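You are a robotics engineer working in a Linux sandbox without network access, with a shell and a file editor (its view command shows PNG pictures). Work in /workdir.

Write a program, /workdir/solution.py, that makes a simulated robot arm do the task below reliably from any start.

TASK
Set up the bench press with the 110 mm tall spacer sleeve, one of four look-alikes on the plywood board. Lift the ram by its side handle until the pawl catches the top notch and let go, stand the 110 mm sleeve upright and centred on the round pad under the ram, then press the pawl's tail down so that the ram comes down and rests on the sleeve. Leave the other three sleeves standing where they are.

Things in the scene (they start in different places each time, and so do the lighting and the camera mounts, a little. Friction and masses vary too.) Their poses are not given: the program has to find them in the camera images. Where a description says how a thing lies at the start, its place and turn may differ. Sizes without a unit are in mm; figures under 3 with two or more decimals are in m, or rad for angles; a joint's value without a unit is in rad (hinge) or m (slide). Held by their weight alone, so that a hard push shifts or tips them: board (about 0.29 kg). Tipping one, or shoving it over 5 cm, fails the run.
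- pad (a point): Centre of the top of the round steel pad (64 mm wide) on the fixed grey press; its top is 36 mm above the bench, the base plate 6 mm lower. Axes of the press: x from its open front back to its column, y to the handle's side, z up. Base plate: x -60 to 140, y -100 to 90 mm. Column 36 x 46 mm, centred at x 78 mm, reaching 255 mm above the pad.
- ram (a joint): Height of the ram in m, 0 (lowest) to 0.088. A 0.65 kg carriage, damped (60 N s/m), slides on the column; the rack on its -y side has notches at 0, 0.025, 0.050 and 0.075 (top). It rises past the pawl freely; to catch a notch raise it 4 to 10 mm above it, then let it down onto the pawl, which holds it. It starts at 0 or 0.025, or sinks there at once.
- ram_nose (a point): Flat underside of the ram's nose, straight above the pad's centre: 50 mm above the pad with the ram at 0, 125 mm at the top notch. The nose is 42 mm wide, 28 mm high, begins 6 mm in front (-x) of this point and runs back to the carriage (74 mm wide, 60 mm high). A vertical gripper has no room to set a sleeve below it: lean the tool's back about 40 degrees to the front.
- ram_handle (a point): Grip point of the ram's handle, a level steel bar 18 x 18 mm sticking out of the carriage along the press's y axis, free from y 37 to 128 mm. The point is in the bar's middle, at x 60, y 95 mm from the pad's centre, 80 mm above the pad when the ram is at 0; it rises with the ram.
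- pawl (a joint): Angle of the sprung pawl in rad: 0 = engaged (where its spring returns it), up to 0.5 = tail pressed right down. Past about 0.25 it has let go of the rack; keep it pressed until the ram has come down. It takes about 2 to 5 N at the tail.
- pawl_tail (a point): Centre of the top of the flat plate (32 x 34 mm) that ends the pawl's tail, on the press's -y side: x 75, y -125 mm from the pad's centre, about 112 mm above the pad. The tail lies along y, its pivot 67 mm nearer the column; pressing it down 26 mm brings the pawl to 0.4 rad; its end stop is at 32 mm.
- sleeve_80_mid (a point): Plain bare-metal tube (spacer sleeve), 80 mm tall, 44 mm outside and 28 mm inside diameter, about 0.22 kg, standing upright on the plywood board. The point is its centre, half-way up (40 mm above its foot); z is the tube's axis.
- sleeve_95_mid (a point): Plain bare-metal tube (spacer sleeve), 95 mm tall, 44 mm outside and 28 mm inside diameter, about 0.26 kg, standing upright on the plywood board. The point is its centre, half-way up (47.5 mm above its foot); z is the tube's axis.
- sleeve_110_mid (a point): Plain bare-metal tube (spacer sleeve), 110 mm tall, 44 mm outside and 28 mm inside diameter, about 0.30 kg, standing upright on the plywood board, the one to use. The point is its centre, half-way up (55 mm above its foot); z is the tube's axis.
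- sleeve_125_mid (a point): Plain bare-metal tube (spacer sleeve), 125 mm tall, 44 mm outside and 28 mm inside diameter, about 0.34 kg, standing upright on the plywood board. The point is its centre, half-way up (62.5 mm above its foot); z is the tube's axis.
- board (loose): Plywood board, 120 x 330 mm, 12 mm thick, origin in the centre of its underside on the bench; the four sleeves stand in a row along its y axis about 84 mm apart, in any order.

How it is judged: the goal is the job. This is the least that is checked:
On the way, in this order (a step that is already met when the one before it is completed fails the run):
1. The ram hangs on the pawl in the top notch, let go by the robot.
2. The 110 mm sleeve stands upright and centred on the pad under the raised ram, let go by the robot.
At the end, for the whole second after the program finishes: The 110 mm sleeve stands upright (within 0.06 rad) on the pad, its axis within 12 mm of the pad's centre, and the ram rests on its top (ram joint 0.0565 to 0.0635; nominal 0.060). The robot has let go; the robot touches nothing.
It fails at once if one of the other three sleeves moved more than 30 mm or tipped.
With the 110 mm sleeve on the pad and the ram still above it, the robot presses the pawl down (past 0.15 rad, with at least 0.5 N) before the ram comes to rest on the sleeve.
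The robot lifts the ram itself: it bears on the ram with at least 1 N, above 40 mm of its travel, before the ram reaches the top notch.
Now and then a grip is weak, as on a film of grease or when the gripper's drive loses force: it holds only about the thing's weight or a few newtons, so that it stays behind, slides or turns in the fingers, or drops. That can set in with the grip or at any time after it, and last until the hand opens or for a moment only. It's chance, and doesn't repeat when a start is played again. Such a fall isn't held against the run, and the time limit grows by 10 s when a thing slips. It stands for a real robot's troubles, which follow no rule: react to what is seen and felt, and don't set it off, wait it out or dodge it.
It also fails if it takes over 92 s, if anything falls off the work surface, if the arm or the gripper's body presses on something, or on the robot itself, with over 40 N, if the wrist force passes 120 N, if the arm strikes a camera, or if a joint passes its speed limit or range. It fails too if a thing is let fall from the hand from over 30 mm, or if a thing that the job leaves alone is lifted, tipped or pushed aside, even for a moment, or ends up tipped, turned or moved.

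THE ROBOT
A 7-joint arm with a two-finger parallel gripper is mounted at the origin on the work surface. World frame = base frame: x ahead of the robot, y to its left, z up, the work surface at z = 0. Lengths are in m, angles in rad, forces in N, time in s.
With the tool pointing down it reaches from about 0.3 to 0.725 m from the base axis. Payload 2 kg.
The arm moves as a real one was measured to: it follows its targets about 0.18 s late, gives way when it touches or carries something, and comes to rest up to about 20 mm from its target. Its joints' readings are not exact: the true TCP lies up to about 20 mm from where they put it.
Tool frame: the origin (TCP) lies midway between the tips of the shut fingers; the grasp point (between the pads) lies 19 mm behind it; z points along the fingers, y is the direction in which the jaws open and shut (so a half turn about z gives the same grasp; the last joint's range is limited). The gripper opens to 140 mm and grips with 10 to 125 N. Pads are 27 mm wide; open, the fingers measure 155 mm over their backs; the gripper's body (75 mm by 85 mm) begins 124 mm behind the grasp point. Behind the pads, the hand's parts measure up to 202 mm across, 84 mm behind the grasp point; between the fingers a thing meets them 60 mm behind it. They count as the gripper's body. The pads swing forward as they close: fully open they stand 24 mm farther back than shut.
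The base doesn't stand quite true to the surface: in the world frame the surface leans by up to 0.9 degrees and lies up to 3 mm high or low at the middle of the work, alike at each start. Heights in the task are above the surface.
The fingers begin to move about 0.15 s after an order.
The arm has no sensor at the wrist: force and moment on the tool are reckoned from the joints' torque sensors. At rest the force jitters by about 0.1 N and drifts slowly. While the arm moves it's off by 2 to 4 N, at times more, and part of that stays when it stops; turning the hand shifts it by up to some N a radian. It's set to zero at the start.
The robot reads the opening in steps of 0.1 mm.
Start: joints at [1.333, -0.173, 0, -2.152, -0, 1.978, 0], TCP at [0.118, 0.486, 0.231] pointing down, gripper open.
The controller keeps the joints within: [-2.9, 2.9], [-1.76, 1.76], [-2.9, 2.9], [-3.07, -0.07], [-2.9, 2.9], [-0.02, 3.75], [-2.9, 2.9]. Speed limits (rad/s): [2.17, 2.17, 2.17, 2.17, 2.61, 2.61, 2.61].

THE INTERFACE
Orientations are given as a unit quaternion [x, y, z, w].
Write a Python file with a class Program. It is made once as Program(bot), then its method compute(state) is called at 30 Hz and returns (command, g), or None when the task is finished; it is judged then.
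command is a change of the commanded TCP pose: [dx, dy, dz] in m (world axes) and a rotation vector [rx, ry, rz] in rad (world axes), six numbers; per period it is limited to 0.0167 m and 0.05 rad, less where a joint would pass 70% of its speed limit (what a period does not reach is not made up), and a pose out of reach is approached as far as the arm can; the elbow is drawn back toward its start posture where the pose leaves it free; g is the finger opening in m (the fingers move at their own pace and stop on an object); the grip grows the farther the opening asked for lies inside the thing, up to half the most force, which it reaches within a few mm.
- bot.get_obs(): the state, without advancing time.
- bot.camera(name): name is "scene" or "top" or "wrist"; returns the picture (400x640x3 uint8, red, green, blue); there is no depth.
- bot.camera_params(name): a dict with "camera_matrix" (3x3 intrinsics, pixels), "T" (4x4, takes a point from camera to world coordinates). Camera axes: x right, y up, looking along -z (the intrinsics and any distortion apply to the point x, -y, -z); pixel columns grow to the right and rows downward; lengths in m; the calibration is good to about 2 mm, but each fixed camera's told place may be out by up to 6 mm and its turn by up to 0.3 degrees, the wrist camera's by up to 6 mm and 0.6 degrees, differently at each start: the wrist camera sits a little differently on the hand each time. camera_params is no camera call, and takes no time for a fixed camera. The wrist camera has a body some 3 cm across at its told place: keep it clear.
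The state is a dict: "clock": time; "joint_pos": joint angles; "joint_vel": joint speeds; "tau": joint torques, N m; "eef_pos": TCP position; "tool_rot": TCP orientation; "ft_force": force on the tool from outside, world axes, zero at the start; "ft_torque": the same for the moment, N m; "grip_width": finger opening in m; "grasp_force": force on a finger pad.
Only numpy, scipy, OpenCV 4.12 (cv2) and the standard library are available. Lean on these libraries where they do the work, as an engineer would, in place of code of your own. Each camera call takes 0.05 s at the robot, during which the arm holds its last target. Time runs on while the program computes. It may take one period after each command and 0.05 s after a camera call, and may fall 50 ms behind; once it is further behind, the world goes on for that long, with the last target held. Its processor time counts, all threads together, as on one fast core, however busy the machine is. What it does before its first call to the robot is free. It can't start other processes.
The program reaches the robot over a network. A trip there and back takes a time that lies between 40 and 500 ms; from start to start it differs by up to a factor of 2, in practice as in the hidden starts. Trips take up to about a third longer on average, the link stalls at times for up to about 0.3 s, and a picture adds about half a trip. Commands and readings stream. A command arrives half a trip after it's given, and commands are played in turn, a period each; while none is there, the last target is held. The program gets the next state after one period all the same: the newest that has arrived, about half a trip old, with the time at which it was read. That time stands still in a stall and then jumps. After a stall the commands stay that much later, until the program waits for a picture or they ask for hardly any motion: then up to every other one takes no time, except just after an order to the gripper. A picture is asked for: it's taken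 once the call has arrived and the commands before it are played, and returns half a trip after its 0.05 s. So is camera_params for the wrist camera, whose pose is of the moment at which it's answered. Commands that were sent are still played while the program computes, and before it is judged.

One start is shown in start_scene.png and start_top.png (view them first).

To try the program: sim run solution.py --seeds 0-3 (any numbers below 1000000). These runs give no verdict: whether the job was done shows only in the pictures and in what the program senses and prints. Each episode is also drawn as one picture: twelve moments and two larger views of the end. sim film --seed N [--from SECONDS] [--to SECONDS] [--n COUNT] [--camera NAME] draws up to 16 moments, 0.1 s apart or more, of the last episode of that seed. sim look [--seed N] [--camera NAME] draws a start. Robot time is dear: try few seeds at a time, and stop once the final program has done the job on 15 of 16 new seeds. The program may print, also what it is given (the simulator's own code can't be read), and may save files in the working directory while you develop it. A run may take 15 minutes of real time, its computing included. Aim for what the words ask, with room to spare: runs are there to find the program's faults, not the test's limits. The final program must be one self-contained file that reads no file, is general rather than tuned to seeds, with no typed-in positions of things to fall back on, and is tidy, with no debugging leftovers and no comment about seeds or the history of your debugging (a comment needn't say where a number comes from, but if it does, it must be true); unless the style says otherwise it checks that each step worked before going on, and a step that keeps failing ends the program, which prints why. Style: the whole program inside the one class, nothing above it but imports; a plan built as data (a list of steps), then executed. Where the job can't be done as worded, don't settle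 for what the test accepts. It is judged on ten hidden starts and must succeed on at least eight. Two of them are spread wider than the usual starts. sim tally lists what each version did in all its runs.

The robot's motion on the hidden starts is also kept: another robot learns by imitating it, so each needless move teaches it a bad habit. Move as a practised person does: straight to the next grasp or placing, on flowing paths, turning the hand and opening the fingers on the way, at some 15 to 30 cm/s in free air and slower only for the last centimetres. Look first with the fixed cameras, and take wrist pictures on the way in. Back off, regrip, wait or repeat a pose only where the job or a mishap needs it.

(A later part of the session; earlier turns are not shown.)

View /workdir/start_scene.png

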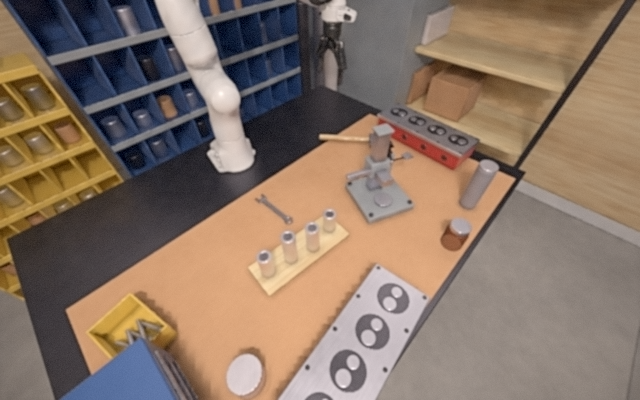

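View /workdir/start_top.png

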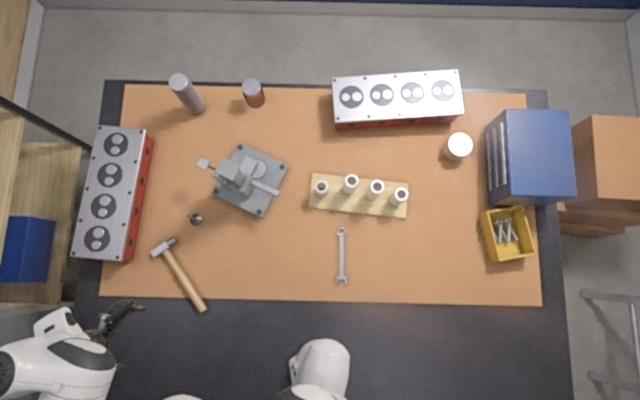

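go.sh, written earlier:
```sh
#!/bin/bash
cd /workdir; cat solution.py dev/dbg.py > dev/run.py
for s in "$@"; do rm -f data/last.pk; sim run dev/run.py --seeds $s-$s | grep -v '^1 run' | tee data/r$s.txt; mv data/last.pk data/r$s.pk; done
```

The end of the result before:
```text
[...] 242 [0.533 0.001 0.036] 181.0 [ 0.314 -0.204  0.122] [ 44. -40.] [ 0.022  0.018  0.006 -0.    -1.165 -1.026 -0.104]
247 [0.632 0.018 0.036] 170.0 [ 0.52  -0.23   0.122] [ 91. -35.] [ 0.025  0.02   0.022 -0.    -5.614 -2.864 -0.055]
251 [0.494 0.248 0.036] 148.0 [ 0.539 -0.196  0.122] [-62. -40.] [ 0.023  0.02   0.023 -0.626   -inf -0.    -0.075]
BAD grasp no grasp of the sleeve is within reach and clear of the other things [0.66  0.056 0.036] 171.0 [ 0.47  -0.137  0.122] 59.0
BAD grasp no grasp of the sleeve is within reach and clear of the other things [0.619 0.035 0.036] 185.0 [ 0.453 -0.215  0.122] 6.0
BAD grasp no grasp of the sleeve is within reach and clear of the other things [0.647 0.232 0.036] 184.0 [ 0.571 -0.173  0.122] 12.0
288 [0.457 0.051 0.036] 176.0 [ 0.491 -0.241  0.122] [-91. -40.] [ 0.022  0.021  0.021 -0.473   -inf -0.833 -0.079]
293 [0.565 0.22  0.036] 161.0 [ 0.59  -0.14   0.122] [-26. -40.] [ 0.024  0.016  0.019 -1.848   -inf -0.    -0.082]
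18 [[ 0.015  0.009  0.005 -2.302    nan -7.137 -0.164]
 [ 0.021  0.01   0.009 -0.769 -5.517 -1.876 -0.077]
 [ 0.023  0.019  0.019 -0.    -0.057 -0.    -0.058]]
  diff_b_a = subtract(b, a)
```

```bash
cd /workdir && wc solution.py && sed -n 1,520p solution.py
```

```bash
cd /workdir && sed -n '521,$p' solution.py
```

```bash
cd /workdir && cat dev/t.py dev/go.sh dev/dbg.py dev/plan.py; sim tally
```

```text
 1092  6620 58713 solution.py
import itertools

import cv2
import numpy as np
from scipy import ndimage
from scipy.optimize import least_squares
from scipy.spatial.transform import Rotation


class Program:
    """Sets up the bench press: raise the ram, stand the 110 mm sleeve under it, trip the pawl.

    The fixed cameras find the press and tell the sleeves apart. Before each contact a wrist
    picture is fitted with a wire model, which takes out the error of the arm's readings.

    A hand pose is (x, y, z, heading, lean): the TCP, the direction of the tool's x axis about
    the vertical, and how far the tool's back leans toward that direction. The jaws stay level.
    """

    DT = 1 / 30
    TRIES = 4
    MATCH = 0.22                            # least share of a wire model that must lie on edges
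    RING_MATCH = 0.42                       # the same for a sleeve's top that is searched for
    FIRM = 15.0                             # N on a finger pad in a sound grip
    BUMP = 45.0                             # N at the wrist that no step should need
    SEARCH_AREA = (0.2, -0.65, 0.9, 0.6)    # x and y limits of the part of the bench looked at

    # Sleeves (m). A sleeve is located by the centre of its top.
    HEIGHTS = (0.080, 0.095, 0.110, 0.125)
    WANTED = 2
    LENGTH = HEIGHTS[WANTED]
    RADIUS, RIM, BORE = 0.022, 0.0215, 0.014    # the rim is the top's radius inside its bevel
    PITCH = 0.084
    BOARD_TOP = 0.012
    GRIP_BELOW_TOP = 0.040

    # Press, in its own frame. Parts: x, y and z spans in mm, and whether it rides with the ram.
    PAD_TOP, PAD_RADIUS = 0.036, 0.032
    NOTCHES = (0.0, 0.025, 0.050, 0.075)
    RAM_ON_SLEEVE, RAM_TRAVEL = 0.060, 0.088
    HANDLE = np.array([0.060, 0.095, 0.080])
    BAR = 0.018
    TAIL = np.array([0.075, -0.125, 0.112])
    SEAT = np.array([0, 0, LENGTH])                 # top of the sleeve when it stands on the pad
    SPARE_SPOT = np.array([0.0, 0.064, -0.006])     # free place on the base plate, beside the pad
    BOLTS = tuple(itertools.product((-46, 126), (-86, 76)))
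    PARTS = {
        "base": ((-60, 140), (-100, 90), (-36, -6), False),
        "column": ((60, 96), (-23, 23), (-6, 255), False),
        "cap": ((56, 100), (-26, 26), (247, 255), False),
        "nose": ((-6, 50), (-21, 21), (50, 78), True),
        "carriage": ((50, 106), (-36, 36), (50, 110), True),
        "handle": ((51, 69), (36, 128), (71, 89), True),
        "tail": ((59, 91), (-142, -108), (108, 112), False),
    }
    UNFITTED_PARTS = {      # known only roughly: they count as obstacles and hide other parts
        "rack": ((68, 82), (-52, -30), (100, 190), True),
        "pawl post": ((88, 100), (-74, -44), (-6, 125), False),
    }

    # Arm: modified Denavit-Hartenberg rows (a, d, alpha) up to the TCP, and joint ranges.
    LINKS = ((0, 0.333, 0), (0, 0, -90), (0, 0.316, 90), (0.0825, 0, 90),
             (-0.0825, 0.384, -90), (0, 0, 90), (0.088, 0.351, 90))
    JOINT_MIN = np.array([-2.9, -1.76, -2.9, -3.07, -2.9, -0.02, -2.9])
    JOINT_MAX = np.array([2.9, 1.76, 2.9, -0.07, 2.9, 3.75, 2.9])
    ARM_LAG = 0.2                                              # s
    ARM_GIVE = 0.0075                                          # m of sag per N and per square m of reach
    GRASP_DEPTH = 0.019
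    WIDE, AROUND_BAR, AROUND_SLEEVE = 0.140, 0.055, 0.068      # finger openings
    FAST, CARRY, NEAR, FINE = 0.28, 0.20, 0.12, 0.05           # speeds, m/s
    TURN_RATE, JOINT_RATE = 1.1, 1.1                           # rad/s

    # Expected errors of a pose before it is fitted to a picture: shift (m), then turn (rad).
    ON_BENCH = (0.01, 0.01, 0.001, 0.003, 0.003, 0.05)
    FROM_AFAR = (0.01, 0.01, 0.01, 0.012, 0.012, 0.02)
    SEEN_BEFORE = (0.003, 0.003, 0.003, 0.009, 0.009, 0.009)
    IN_HAND = (0.005, 0.005, 0.005, 0.02, 0.02, 0.005)

    def __init__(self, bot):
        self.bot = bot
        # A step checks its own result and returns what went wrong, if anything.
        # Columns: name, action, then for a failure the remedy and the step to go on from.
        self.plan = [
            ("survey the bench", self.survey, None, "survey the bench"),
            ("sight the handle", self.sight_handle, None, "sight the handle"),
            ("grip the handle", self.grip_handle, None, "sight the handle"),
            ("hang the ram on the top notch", self.hang_ram, None, "grip the handle"),
            ("sight the sleeve", self.sight_sleeve, self.look_for_sleeve, "sight the sleeve"),
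            ("grip the sleeve", self.grip_sleeve, None, "sight the sleeve"),
            ("carry the sleeve to the press", self.carry_sleeve, self.recover_sleeve, "sight the sleeve"),
            ("bring the sleeve under the ram", self.insert_sleeve, self.recover_sleeve, "sight the sleeve"),
            ("stand the sleeve on the pad", self.stand_sleeve, self.take_again, "bring the sleeve under the ram"),
            ("sight the pawl", self.sight_pawl, None, "sight the pawl"),
            ("trip the pawl", self.trip_pawl, None, "sight the pawl"),
        ]
        self.commands = self.execute()
        self.fixed_edges, self.ram_edges = self.press_edges()
        self.state = None
        self.track = []                 # (clock, TCP frame) as read
        self.trips = []                 # network round trips, s
        self.goal = None                # hand pose wanted now
        self.sent = []                  # TCP frames commanded so far, one per period
        self.trim = np.zeros(6)         # learnt offset that makes up for the joints' friction
        self.trimming = True
        self.load = self.sag = 0.0      # weight the hand is expected to bear, and the lift given for it
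        self.opening = self.WIDE
        self.lens = self.mount = None   # wrist camera, its mount in the tool frame
        self.mount_fitted = False
        self.overview = None            # top picture with the clutter marked
        self.press = None               # frame of the press, as last seen from the hand
        self.press_in_scene = None
        self.ram = None
        self.sleeves = None
        self.pick = self.route = None
        self.held = None                # frame of the gripped sleeve's top in the tool frame

    def compute(self, state):
        self.state = state
        return next(self.commands, None)

    def execute(self):
        hand = self.measured()
        self.goal = np.r_[hand[:3, 3], np.arctan2(hand[1, 0], hand[0, 0]), 0.0]
        self.sent = [hand]
        names = [step[0] for step in self.plan]
        failures = dict.fromkeys(names, 0)
        index = 0
        while index < len(self.plan):
            name, action, remedy, resume = self.plan[index]
            try:
                fault = yield from action()
                if fault is None:
                    index += 1
                    continue
                print(f"Could not {name}: {fault}.")
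                failures[name] += 1
                if failures[name] == self.TRIES:
                    raise RuntimeError(f"it failed {self.TRIES} times")
                if remedy:
                    yield from remedy()
                index = names.index(resume)
            except RuntimeError as reason:
                print(f"Giving up at '{name}': {reason}.")
                return
        print("Done: the ram rests on the 110 mm sleeve.")

    # ------------------------------------------------------------------ steps

    def survey(self):
        yield self.command()
        top, scene = self.picture("top"), self.picture("scene")
        self.sleeves = self.find_sleeves(top, scene)
        if self.sleeves is None:
            return "no row of four sleeves in the pictures"
        rough = self.find_press(top, scene)
        _, _, self.press = self.fit_ram(top, rough, self.NOTCHES[:2], 0.015, 0, self.ON_BENCH)[0]
        match, self.ram, self.press_in_scene = self.fit_ram(scene, self.press, self.NOTCHES[:2], 0.025, 0,
                                                            self.ON_BENCH)[0]
        if match < self.MATCH:
            return "no press in the pictures"
        self.overview = self.mark_clutter(top)

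    def sight_handle(self):
        look = self.handle_pose() + [0, 0, 0.115, 0, 0]
        look[:3] += self.press[:3, 1] * 0.01
        path = [(look, self.FAST)]
        if self.mount is None:
            behind_column = np.r_[self.at_press([0.22, 0.105, 0.215]), 0.2 * self.goal[3:] + 0.8 * look[3:]]
            path.insert(0, (behind_column, self.FAST))
        self.opening = self.WIDE
        yield from self.move(path)
        view = yield from self.wrist_picture()
        heights = self.NOTCHES[:2] if self.ram < self.NOTCHES[2] else [self.ram]
        match, ram, press = self.fit_ram(view, self.press, heights, 0.035, 0.025, self.FROM_AFAR)[0]
        if match < self.MATCH:
            return "the wrist picture does not match the press"
        self.press, self.ram = press, ram

    def grip_handle(self):
        grip = self.handle_pose()
        self.opening = self.AROUND_BAR
        path = [(grip, self.NEAR)]
        if self.goal[2] > grip[2] + 0.06:
            path.insert(0, (grip + [0, 0, 0.045, 0, 0], self.CARRY))
        yield from self.move(path)
        yield from self.settle(0.006)
        if not (yield from self.close_on(self.BAR, self.AROUND_BAR)):
            return "the fingers have no firm hold of the bar"

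    def hang_ram(self):
        travel = self.press[:3, 2] * (self.NOTCHES[-1] - self.ram)
        level = self.state["eef_pos"][2] + travel[2]
        notch = np.r_[self.state["eef_pos"][:2] + travel[:2], level, self.goal[3:]]
        unloaded = self.state["ft_force"][2]
        self.load = 11.0        # the carriage's weight, its friction and the pawl's drag
        yield from self.move([(notch + [0, 0, 0.008, 0, 0], self.NEAR)], lambda: self.lost(self.BAR))
        for _ in range(round(2.5 / self.DT)):
            height, still = self.state["eef_pos"][2], self.pace() < 0.02
            if self.lost(self.BAR) or height > level + 0.005:
                break
            if still and unloaded - self.state["ft_force"][2] > 25:
                notch[2] = height - (self.RAM_TRAVEL - self.NOTCHES[-1])
                break
            self.goal[2] += 0.02 * self.DT * still
            yield self.command()
        self.load = 0.0
        if not self.lost(self.BAR):
            yield from self.move([(notch, 0.03)])
            yield from self.hold(0.1)
        yield from self.let_go(0.10)
        view = yield from self.wrist_picture()
        fits = self.fit_ram(view, self.press, self.NOTCHES, 0.008, 0, self.SEEN_BEFORE)
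        if fits[0][0] - fits[1][0] < 0.04:
            second = {ram: match for match, ram, _ in self.ram_in_scene(self.NOTCHES)}
            fits.sort(key=lambda fit: -fit[0] - second[fit[1]])
        _, self.ram, self.press = fits[0]
        if self.ram != self.NOTCHES[-1]:
            return f"the handle slipped, the ram is at {1000 * self.ram:.0f} mm"

    def sight_sleeve(self):
        self.choose_grasp()
        self.opening = self.AROUND_SLEEVE
        yield from self.move(self.way_over(self.backed_off(self.pick, 0.115)))
        view = yield from self.wrist_picture()
        if not self.fit_sleeves(view):
            return "it is not standing where it was expected"
        self.pick = self.holding(self.sleeves[self.WANTED], *self.pick[3:])

    def grip_sleeve(self):
        yield from self.move([(self.backed_off(self.pick, 0.05), 0.16), (self.pick, 0.08)])
        if not (yield from self.take_sleeve()):
            return "the fingers have no firm hold of it"

    def carry_sleeve(self):
        def weak_at_start():
            return self.state["grasp_force"] < self.FIRM and self.near_pick()

        lift, *rest = self.route
        lift[:2] = self.goal[:2]
        path = [(lift, self.NEAR)] + [(pose, self.CARRY) for pose in rest]
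        yield from self.move(path, lambda: self.lost(2 * self.RADIUS) or weak_at_start())
        if weak_at_start():
            return "the grip is weak"
        return (yield from self.check_hold(0.035, 0.025, self.FROM_AFAR))

    def insert_sleeve(self):
        away = np.linalg.norm(self.on_press(self.held_top())[:2])
        path = [(self.placing(self.doorway(self.goal[3], distance, 0.008)), 0.07)
                for distance in (min(away, 0.05), 0)]
        yield from self.move(path, lambda: self.lost(2 * self.RADIUS))
        fault = yield from self.check_hold(0.008, 0.008, self.SEEN_BEFORE)
        if fault:
            return fault
        centred = self.placing(self.at_press(self.SEAT + [0, 0, 0.006]))
        if np.linalg.norm(self.state["eef_pos"][:2] - centred[:2]) > 0.005:
            yield from self.move([(centred, self.FINE)])
            yield from self.settle(0.004)
            if self.miss() > 0.008:
                return "something is in its way"

    def stand_sleeve(self):
        yield from self.set_down(self.at_press(self.SEAT))
        view = yield from self.wrist_picture()
        self.press, _ = self.fit_press(view, self.press, self.ram, 0.006, 0, self.SEEN_BEFORE, self.SEAT)
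        sleeve, match = self.fit_sleeve(view, self.press @ self.frame(np.eye(3), self.SEAT))
        if match < self.MATCH:
            raise RuntimeError("the sleeve is not standing on the pad")
        self.sleeves[self.WANTED] = sleeve[:3, 3]
        miss = np.linalg.norm(self.on_press(self.transform(sleeve, -self.SEAT / 2))[:2])
        if miss > 0.007:
            return f"it is {1000 * miss:.0f} mm off centre"

    def sight_pawl(self):
        look = self.pawl_pose(0.05)
        path = self.round_column(look) if self.opening else []
        yield from self.move(path + [(look, self.FAST)], self.shut_when_clear)
        view = yield from self.wrist_picture()
        press, match = self.fit_press(view, self.press, self.ram, 0.03, 0.025, self.FROM_AFAR, self.SEAT)
        if match < self.MATCH:
            return "the wrist picture does not match the press"
        self.press = press

    def trip_pawl(self):
        yield from self.move([(self.pawl_pose(0.012), self.NEAR), (self.pawl_pose(-0.024), 0.06)], self.lean_on_pawl)
        heights = (*self.NOTCHES[:2], self.RAM_ON_SLEEVE, self.NOTCHES[-1])
        for _ in range(3):
            yield from self.come_to_rest(0.04)
            _, self.ram, _ = self.ram_in_scene(heights, self.SEAT)[0]
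            down = self.ram == self.RAM_ON_SLEEVE
            if down:
                break
            yield from self.move([(self.goal - [0, 0, 0.005, 0, 0], self.FINE)])
        self.load = 0.0
        yield from self.move([(self.pawl_pose(0.05), 0.16)])
        yield from self.wait_for(lambda: self.on_press(self.state["eef_pos"])[2] > self.TAIL[2] + 0.025, 2)
        self.trimming = True
        if not down:
            return f"the ram is at {1000 * self.ram:.0f} mm"

    # ------------------------------------------------------------------ handling the sleeve

    def take_sleeve(self):
        yield from self.settle(0.004)
        if self.miss() > 0.012 or not (yield from self.close_on(2 * self.RADIUS, self.AROUND_SLEEVE)):
            return False
        self.held = np.linalg.inv(self.measured()) @ self.frame(self.press[:3, :3], self.sleeves[self.WANTED])
        self.held[1, 3] = 0.0       # the fingers centre it
        self.load, self.trimming = 3.0, True
        return True

    def held_top(self):
        return self.transform(self.measured(), self.held[:3, 3])

    def near_pick(self):
        return np.linalg.norm(self.goal[:2] - self.pick[:2]) < 0.03

    def check_hold(self, reach, depth, doubt):
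        """Measures the sleeve in the fingers and the press in one picture; returns what is wrong."""
        if not self.lost(2 * self.RADIUS):
            view = yield from self.wrist_picture()
        if self.lost(2 * self.RADIUS):
            return "it slipped out of the fingers"
        sleeve, match = self.fit_sleeve(view, view["hand"] @ self.held)
        if match < 0.3:
            return "it is not seen in the fingers"
        self.held = np.linalg.inv(view["hand"]) @ sleeve
        press, match = self.fit_press(view, self.press, self.ram, reach, depth, doubt, self.on_press(sleeve[:3, 3]))
        if match < self.MATCH:
            raise RuntimeError("the wrist picture does not match the press")
        self.press = press
        below_top = self.transform(np.linalg.inv(self.held), np.array([0, 0, -self.GRASP_DEPTH]))[2]
        if below_top > 0.008 - self.GRIP_BELOW_TOP or abs(self.upright_lean() - self.pick[4]) > 0.12:
            return "it has slid or turned in the fingers"

    def upright_lean(self):
        """The hand's lean at which the gripped sleeve is upright."""
        return np.arctan2(-self.held[0, 2], -self.held[2, 2])

    def placing(self, top):
        """Hand pose that holds the gripped sleeve upright with its top at top."""
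        pose = self.goal.copy()
        if abs(self.upright_lean() - pose[4]) > 0.05:
            pose[4] = self.upright_lean()
        middle = self.transform(self.held, -self.SEAT / 2)
        pose[:3] = top - self.press[:3, 2] * self.LENGTH / 2 - self.frames(pose)[:3, :3] @ middle
        return pose

    def set_down(self, top):
        """Lowers the sleeve until its foot stops the hand, and lets go."""
        down = self.placing(top)
        self.load, self.trimming = 0.0, False
        yield from self.move([(down - [0, 0, 0.005, 0, 0], 0.03)])
        yield from self.wait_for(lambda: self.state["eef_pos"][2] < down[2] + 0.002, self.delay())
        yield from self.let_go(self.AROUND_SLEEVE)
        self.sleeves[self.WANTED] = top

    def take_again(self):
        self.pick = self.holding(self.sleeves[self.WANTED], *self.goal[3:])
        yield from self.move([(self.pick, self.FINE)])
        if not (yield from self.take_sleeve()):
            raise RuntimeError("the sleeve could not be gripped again")

    def recover_sleeve(self):
        """Puts a badly held sleeve down for a fresh grip, back in its place or beside the pad."""
        if not self.lost(2 * self.RADIUS):
            if self.near_pick() and np.linalg.norm(self.on_press(self.goal[:3])[:2]) > 0.05:
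                spot, way = self.sleeves[self.WANTED].copy(), []
            else:
                spot, way = self.at_press(self.SPARE_SPOT + self.SEAT), [self.doorway(self.goal[3], 0.07, 0.005)]
            yield from self.move([(self.placing(top), 0.07) for top in way + [spot + [0, 0, 0.008]]],
                                 lambda: self.lost(2 * self.RADIUS))
            yield from self.settle(0.005)
            if not self.lost(2 * self.RADIUS):
                return (yield from self.set_down(spot))
        self.sleeves[self.WANTED, :2] = self.held_top()[:2]
        self.load = 0.0
        yield from self.let_go(self.AROUND_SLEEVE)
        yield from self.look_for_sleeve()

    def look_for_sleeve(self):
        """Backs away from where the sleeve was last known to be and finds it standing near there."""
        last = self.sleeves[self.WANTED].copy()
        looks = np.array([self.backed_off(self.holding(last, self.goal[3] + turn, lean), 0.18)
                          for turn in np.radians(np.arange(-60, 61, 15)) for lean in np.radians([-40, -25, -10])])
        cost = (self.strain(looks) + np.abs(looks[:, 3:] - self.goal[3:]).sum(axis=1)
                + self.cramp(self.clearance(looks, self.AROUND_SLEEVE), 0.035))
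        yield from self.move(self.way_over(looks[cost.argmin()]))
        view = yield from self.wrist_picture()
        others = self.project(view, np.delete(self.sleeves, self.WANTED, axis=0))
        finds = []
        for floor in (0, self.PAD_TOP - 0.006):
            spots, _ = self.ring_spots(view, floor + self.LENGTH, np.r_[last[:2] - 0.25, last[:2] + 0.25])
            finds += [self.fit_ring(view, spot, 0.008) for spot in spots[:4]
                      if np.linalg.norm(others - self.project(view, spot), axis=1).min() > 30]
        top, match = max(finds, key=lambda find: find[1], default=(None, 0))
        if match < self.RING_MATCH:
            raise RuntimeError("the sleeve is not standing anywhere in sight")
        self.sleeves[self.WANTED] = top

    def shut_when_clear(self):
        if self.on_press(self.goal[:3])[2] > self.LENGTH + 0.03:
            self.opening = 0.0

    def lean_on_pawl(self):
        if self.on_press(self.goal[:3])[2] < self.TAIL[2]:
            self.load, self.trimming = -3.0, False

    # ------------------------------------------------------------------ poses and routes

    def at_press(self, point):
        return self.transform(self.press, np.asarray(point, float))

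    def on_press(self, point):
        return self.transform(np.linalg.inv(self.press), point)

    def press_heading(self, turn):
        """Heading of the press's x axis plus turn, in the range the last joint can serve."""
        heading = np.arctan2(self.press[1, 0], self.press[0, 0]) + turn
        azimuth = np.arctan2(self.press[1, 3], self.press[0, 3])
        return azimuth + (heading - azimuth + np.pi) % (2 * np.pi) - np.pi

    def handle_pose(self):
        return np.r_[self.at_press(self.HANDLE + [0, 0, self.ram - 0.028]), self.press_heading(-np.pi / 2), 0]

    def pawl_pose(self, height):
        """Shut fingers over the outer half of the tail, turned to keep their knuckles off the rack."""
        return np.r_[self.at_press(self.TAIL + [0, -0.005, height]), self.press_heading(-0.7), 0]

    def round_column(self, end):
        """Waypoints from the standing sleeve, over the nose and round the column toward end."""
        front = np.r_[self.at_press([-0.035, 0.015, 0.185]), end[3], 0.35 * self.goal[4]]
        side = np.r_[self.at_press([-0.01, -0.11, 0.185]), end[3:]]
        return [(self.backed_off(self.goal, 0.09), 0.15), (front, self.FAST), (side, self.FAST)]

    def holding(self, top, heading, lean):
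        """Hand pose that grips an upright sleeve whose top is at top."""
        return self.backed_off(np.r_[top - [0, 0, self.GRIP_BELOW_TOP], heading, lean], -self.GRASP_DEPTH)

    def backed_off(self, pose, distance):
        return np.r_[pose[:3] - distance * self.frames(pose)[:3, 2], pose[3:]]

    def doorway(self, heading, distance, height):
        """Top of the sleeve on its way in under the ram, its foot at height over the pad."""
        side = self.press_heading(0) - heading + 0.15
        return self.at_press([-distance * np.cos(side), distance * np.sin(side), self.LENGTH + height])

    def way_over(self, end):
        """Waypoints off the handle or the sleeve and on to end, arched as far as is needed to stay clear."""
        if self.goal[4] == 0:
            exits = [self.goal + np.r_[self.press[:3, :3] @ [0, 0.05, 0.06], 0, 0]]
        elif self.goal[2] < self.sleeves[self.WANTED, 2]:
            exits = np.linspace(self.backed_off(self.goal, 0.10), self.goal + [0, 0, 0.085, 0, 0], 3)
        else:
            exits = [self.goal]
        options = []
        for off, arch in itertools.product(exits, np.arange(0, 0.13, 0.03)):
            middle = (off + end) / 2 + [0, 0, arch, 0, 0]
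            samples = np.vstack([np.linspace(off, middle, 5)[1:], np.linspace(middle, end, 5)[1:-1]])
            cost = (self.strain(np.vstack([off, samples])).max() + 5 * arch
                    + self.cramp(self.clearance(samples, self.AROUND_SLEEVE).min(), 0.03))
            options.append((cost, [(off, self.CARRY), (middle, self.FAST), (end, self.FAST)]))
            if cost < 1:
                break
        return min(options, key=lambda option: option[0])[1]

    @staticmethod
    def cramp(room, wanted):
        """Cost of having less room than wanted, on the scale of strain()."""
        return (np.maximum(wanted - room, 0) / 0.01) ** 2

    def choose_grasp(self):
        """Picks the grasp, the hand's turn at the press and the route from one to the other."""
        top = self.sleeves[self.WANTED]
        azimuth = np.arctan2(top[1], top[0])
        leans = np.radians([-45, -40, -35])     # the camera is on the low side and sees the sleeve's foot
        picks = np.array([self.holding(top, azimuth + turn, lean)
                          for lean in leans for turn in np.radians(np.arange(-80, 151, 7.5))])
        looks = np.array([self.backed_off(pose, 0.115) for pose in picks])
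        room = np.minimum(self.clearance(picks, self.AROUND_SLEEVE),
                          self.clearance(0.6 * picks + 0.4 * looks, self.AROUND_SLEEVE))
        blind_room = self.clearance(looks, self.AROUND_SLEEVE)      # reached before the wrist picture
        pick_cost = (np.maximum(self.strain(picks), self.strain(looks)) + 0.5 * np.abs(picks[:, 3] - self.goal[3])
                     + self.cramp(room, 0.021) + self.cramp(blind_room, 0.033))

        turns = np.radians([20, 30, 40, 50])
        headings = [self.press_heading(-turn) for turn in turns]
        doors = np.array([self.holding(self.doorway(heading, 0.08, 0.022), heading, lean)
                          for lean in leans for heading in headings])
        door_cost = self.strain(doors) + np.tile(turns, len(leans)) + 5 * np.abs(doors[:, 4] - leans[1])

        cost = pick_cost[:, None] + door_cost + 0.5 * np.abs(picks[:, 3:4] - doors[:, 3])
        cost[(picks[:, 4:] != doors[:, 4]) | (room[:, None] < 0.003)] = np.inf
        for i, j in zip(*np.unravel_index(np.argsort(cost, axis=None)[:5], cost.shape)):
            self.pick, self.route = picks[i], self.choose_route(picks[i], doors[j])
            if np.isfinite(cost[i, j]) and self.route is not None:
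                return
        raise RuntimeError("no grasp of the sleeve is within reach and clear of the other things")

    def choose_route(self, pick, door):
        """The lowest and shortest clear way for the gripped sleeve to the front of the press."""
        routes = []
        others = np.delete(self.sleeves, self.WANTED, axis=0)[:, :2]
        outward = np.r_[np.linalg.svd(others - others.mean(axis=0))[2][1], 0, 0, 0]
        for rise, out, swing in itertools.product((0, 0.055, 0.085, 0.105), (0, 0.09, -0.09), (0, 0.03, 0.06)):
            level = door[2] + rise
            lift = np.r_[pick[:2], pick[2] + 0.02 if out else level, pick[3:]]
            leave = np.r_[pick[:2], level, pick[3:]] + out * outward
            arrive = np.r_[door[:2], level, door[3:]]
            middle = (leave + arrive) / 2 + swing * np.sign(out) * outward
            route = np.array([pick, lift, leave, middle, arrive, door])
            length = np.linalg.norm(np.diff(route[:, :3], axis=0), axis=1).sum()
            if out or not swing:
                routes.append((length + 2 * rise, route))
        routes = [route for _, route in sorted(routes, key=lambda entry: entry[0])]
        along = np.r_[1:2:0.25, 2:4:0.1, 4:5:0.34]
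        poses = np.array([[np.interp(along, range(6), column) for column in route.T] for route in routes])
        poses = poses.transpose(0, 2, 1)
        strain = self.strain(poses[:, ::3].reshape(-1, 5)).reshape(len(routes), -1).max(axis=1)
        margin = np.interp(along, [1, 2], [0, 0.018])
        tight = []
```

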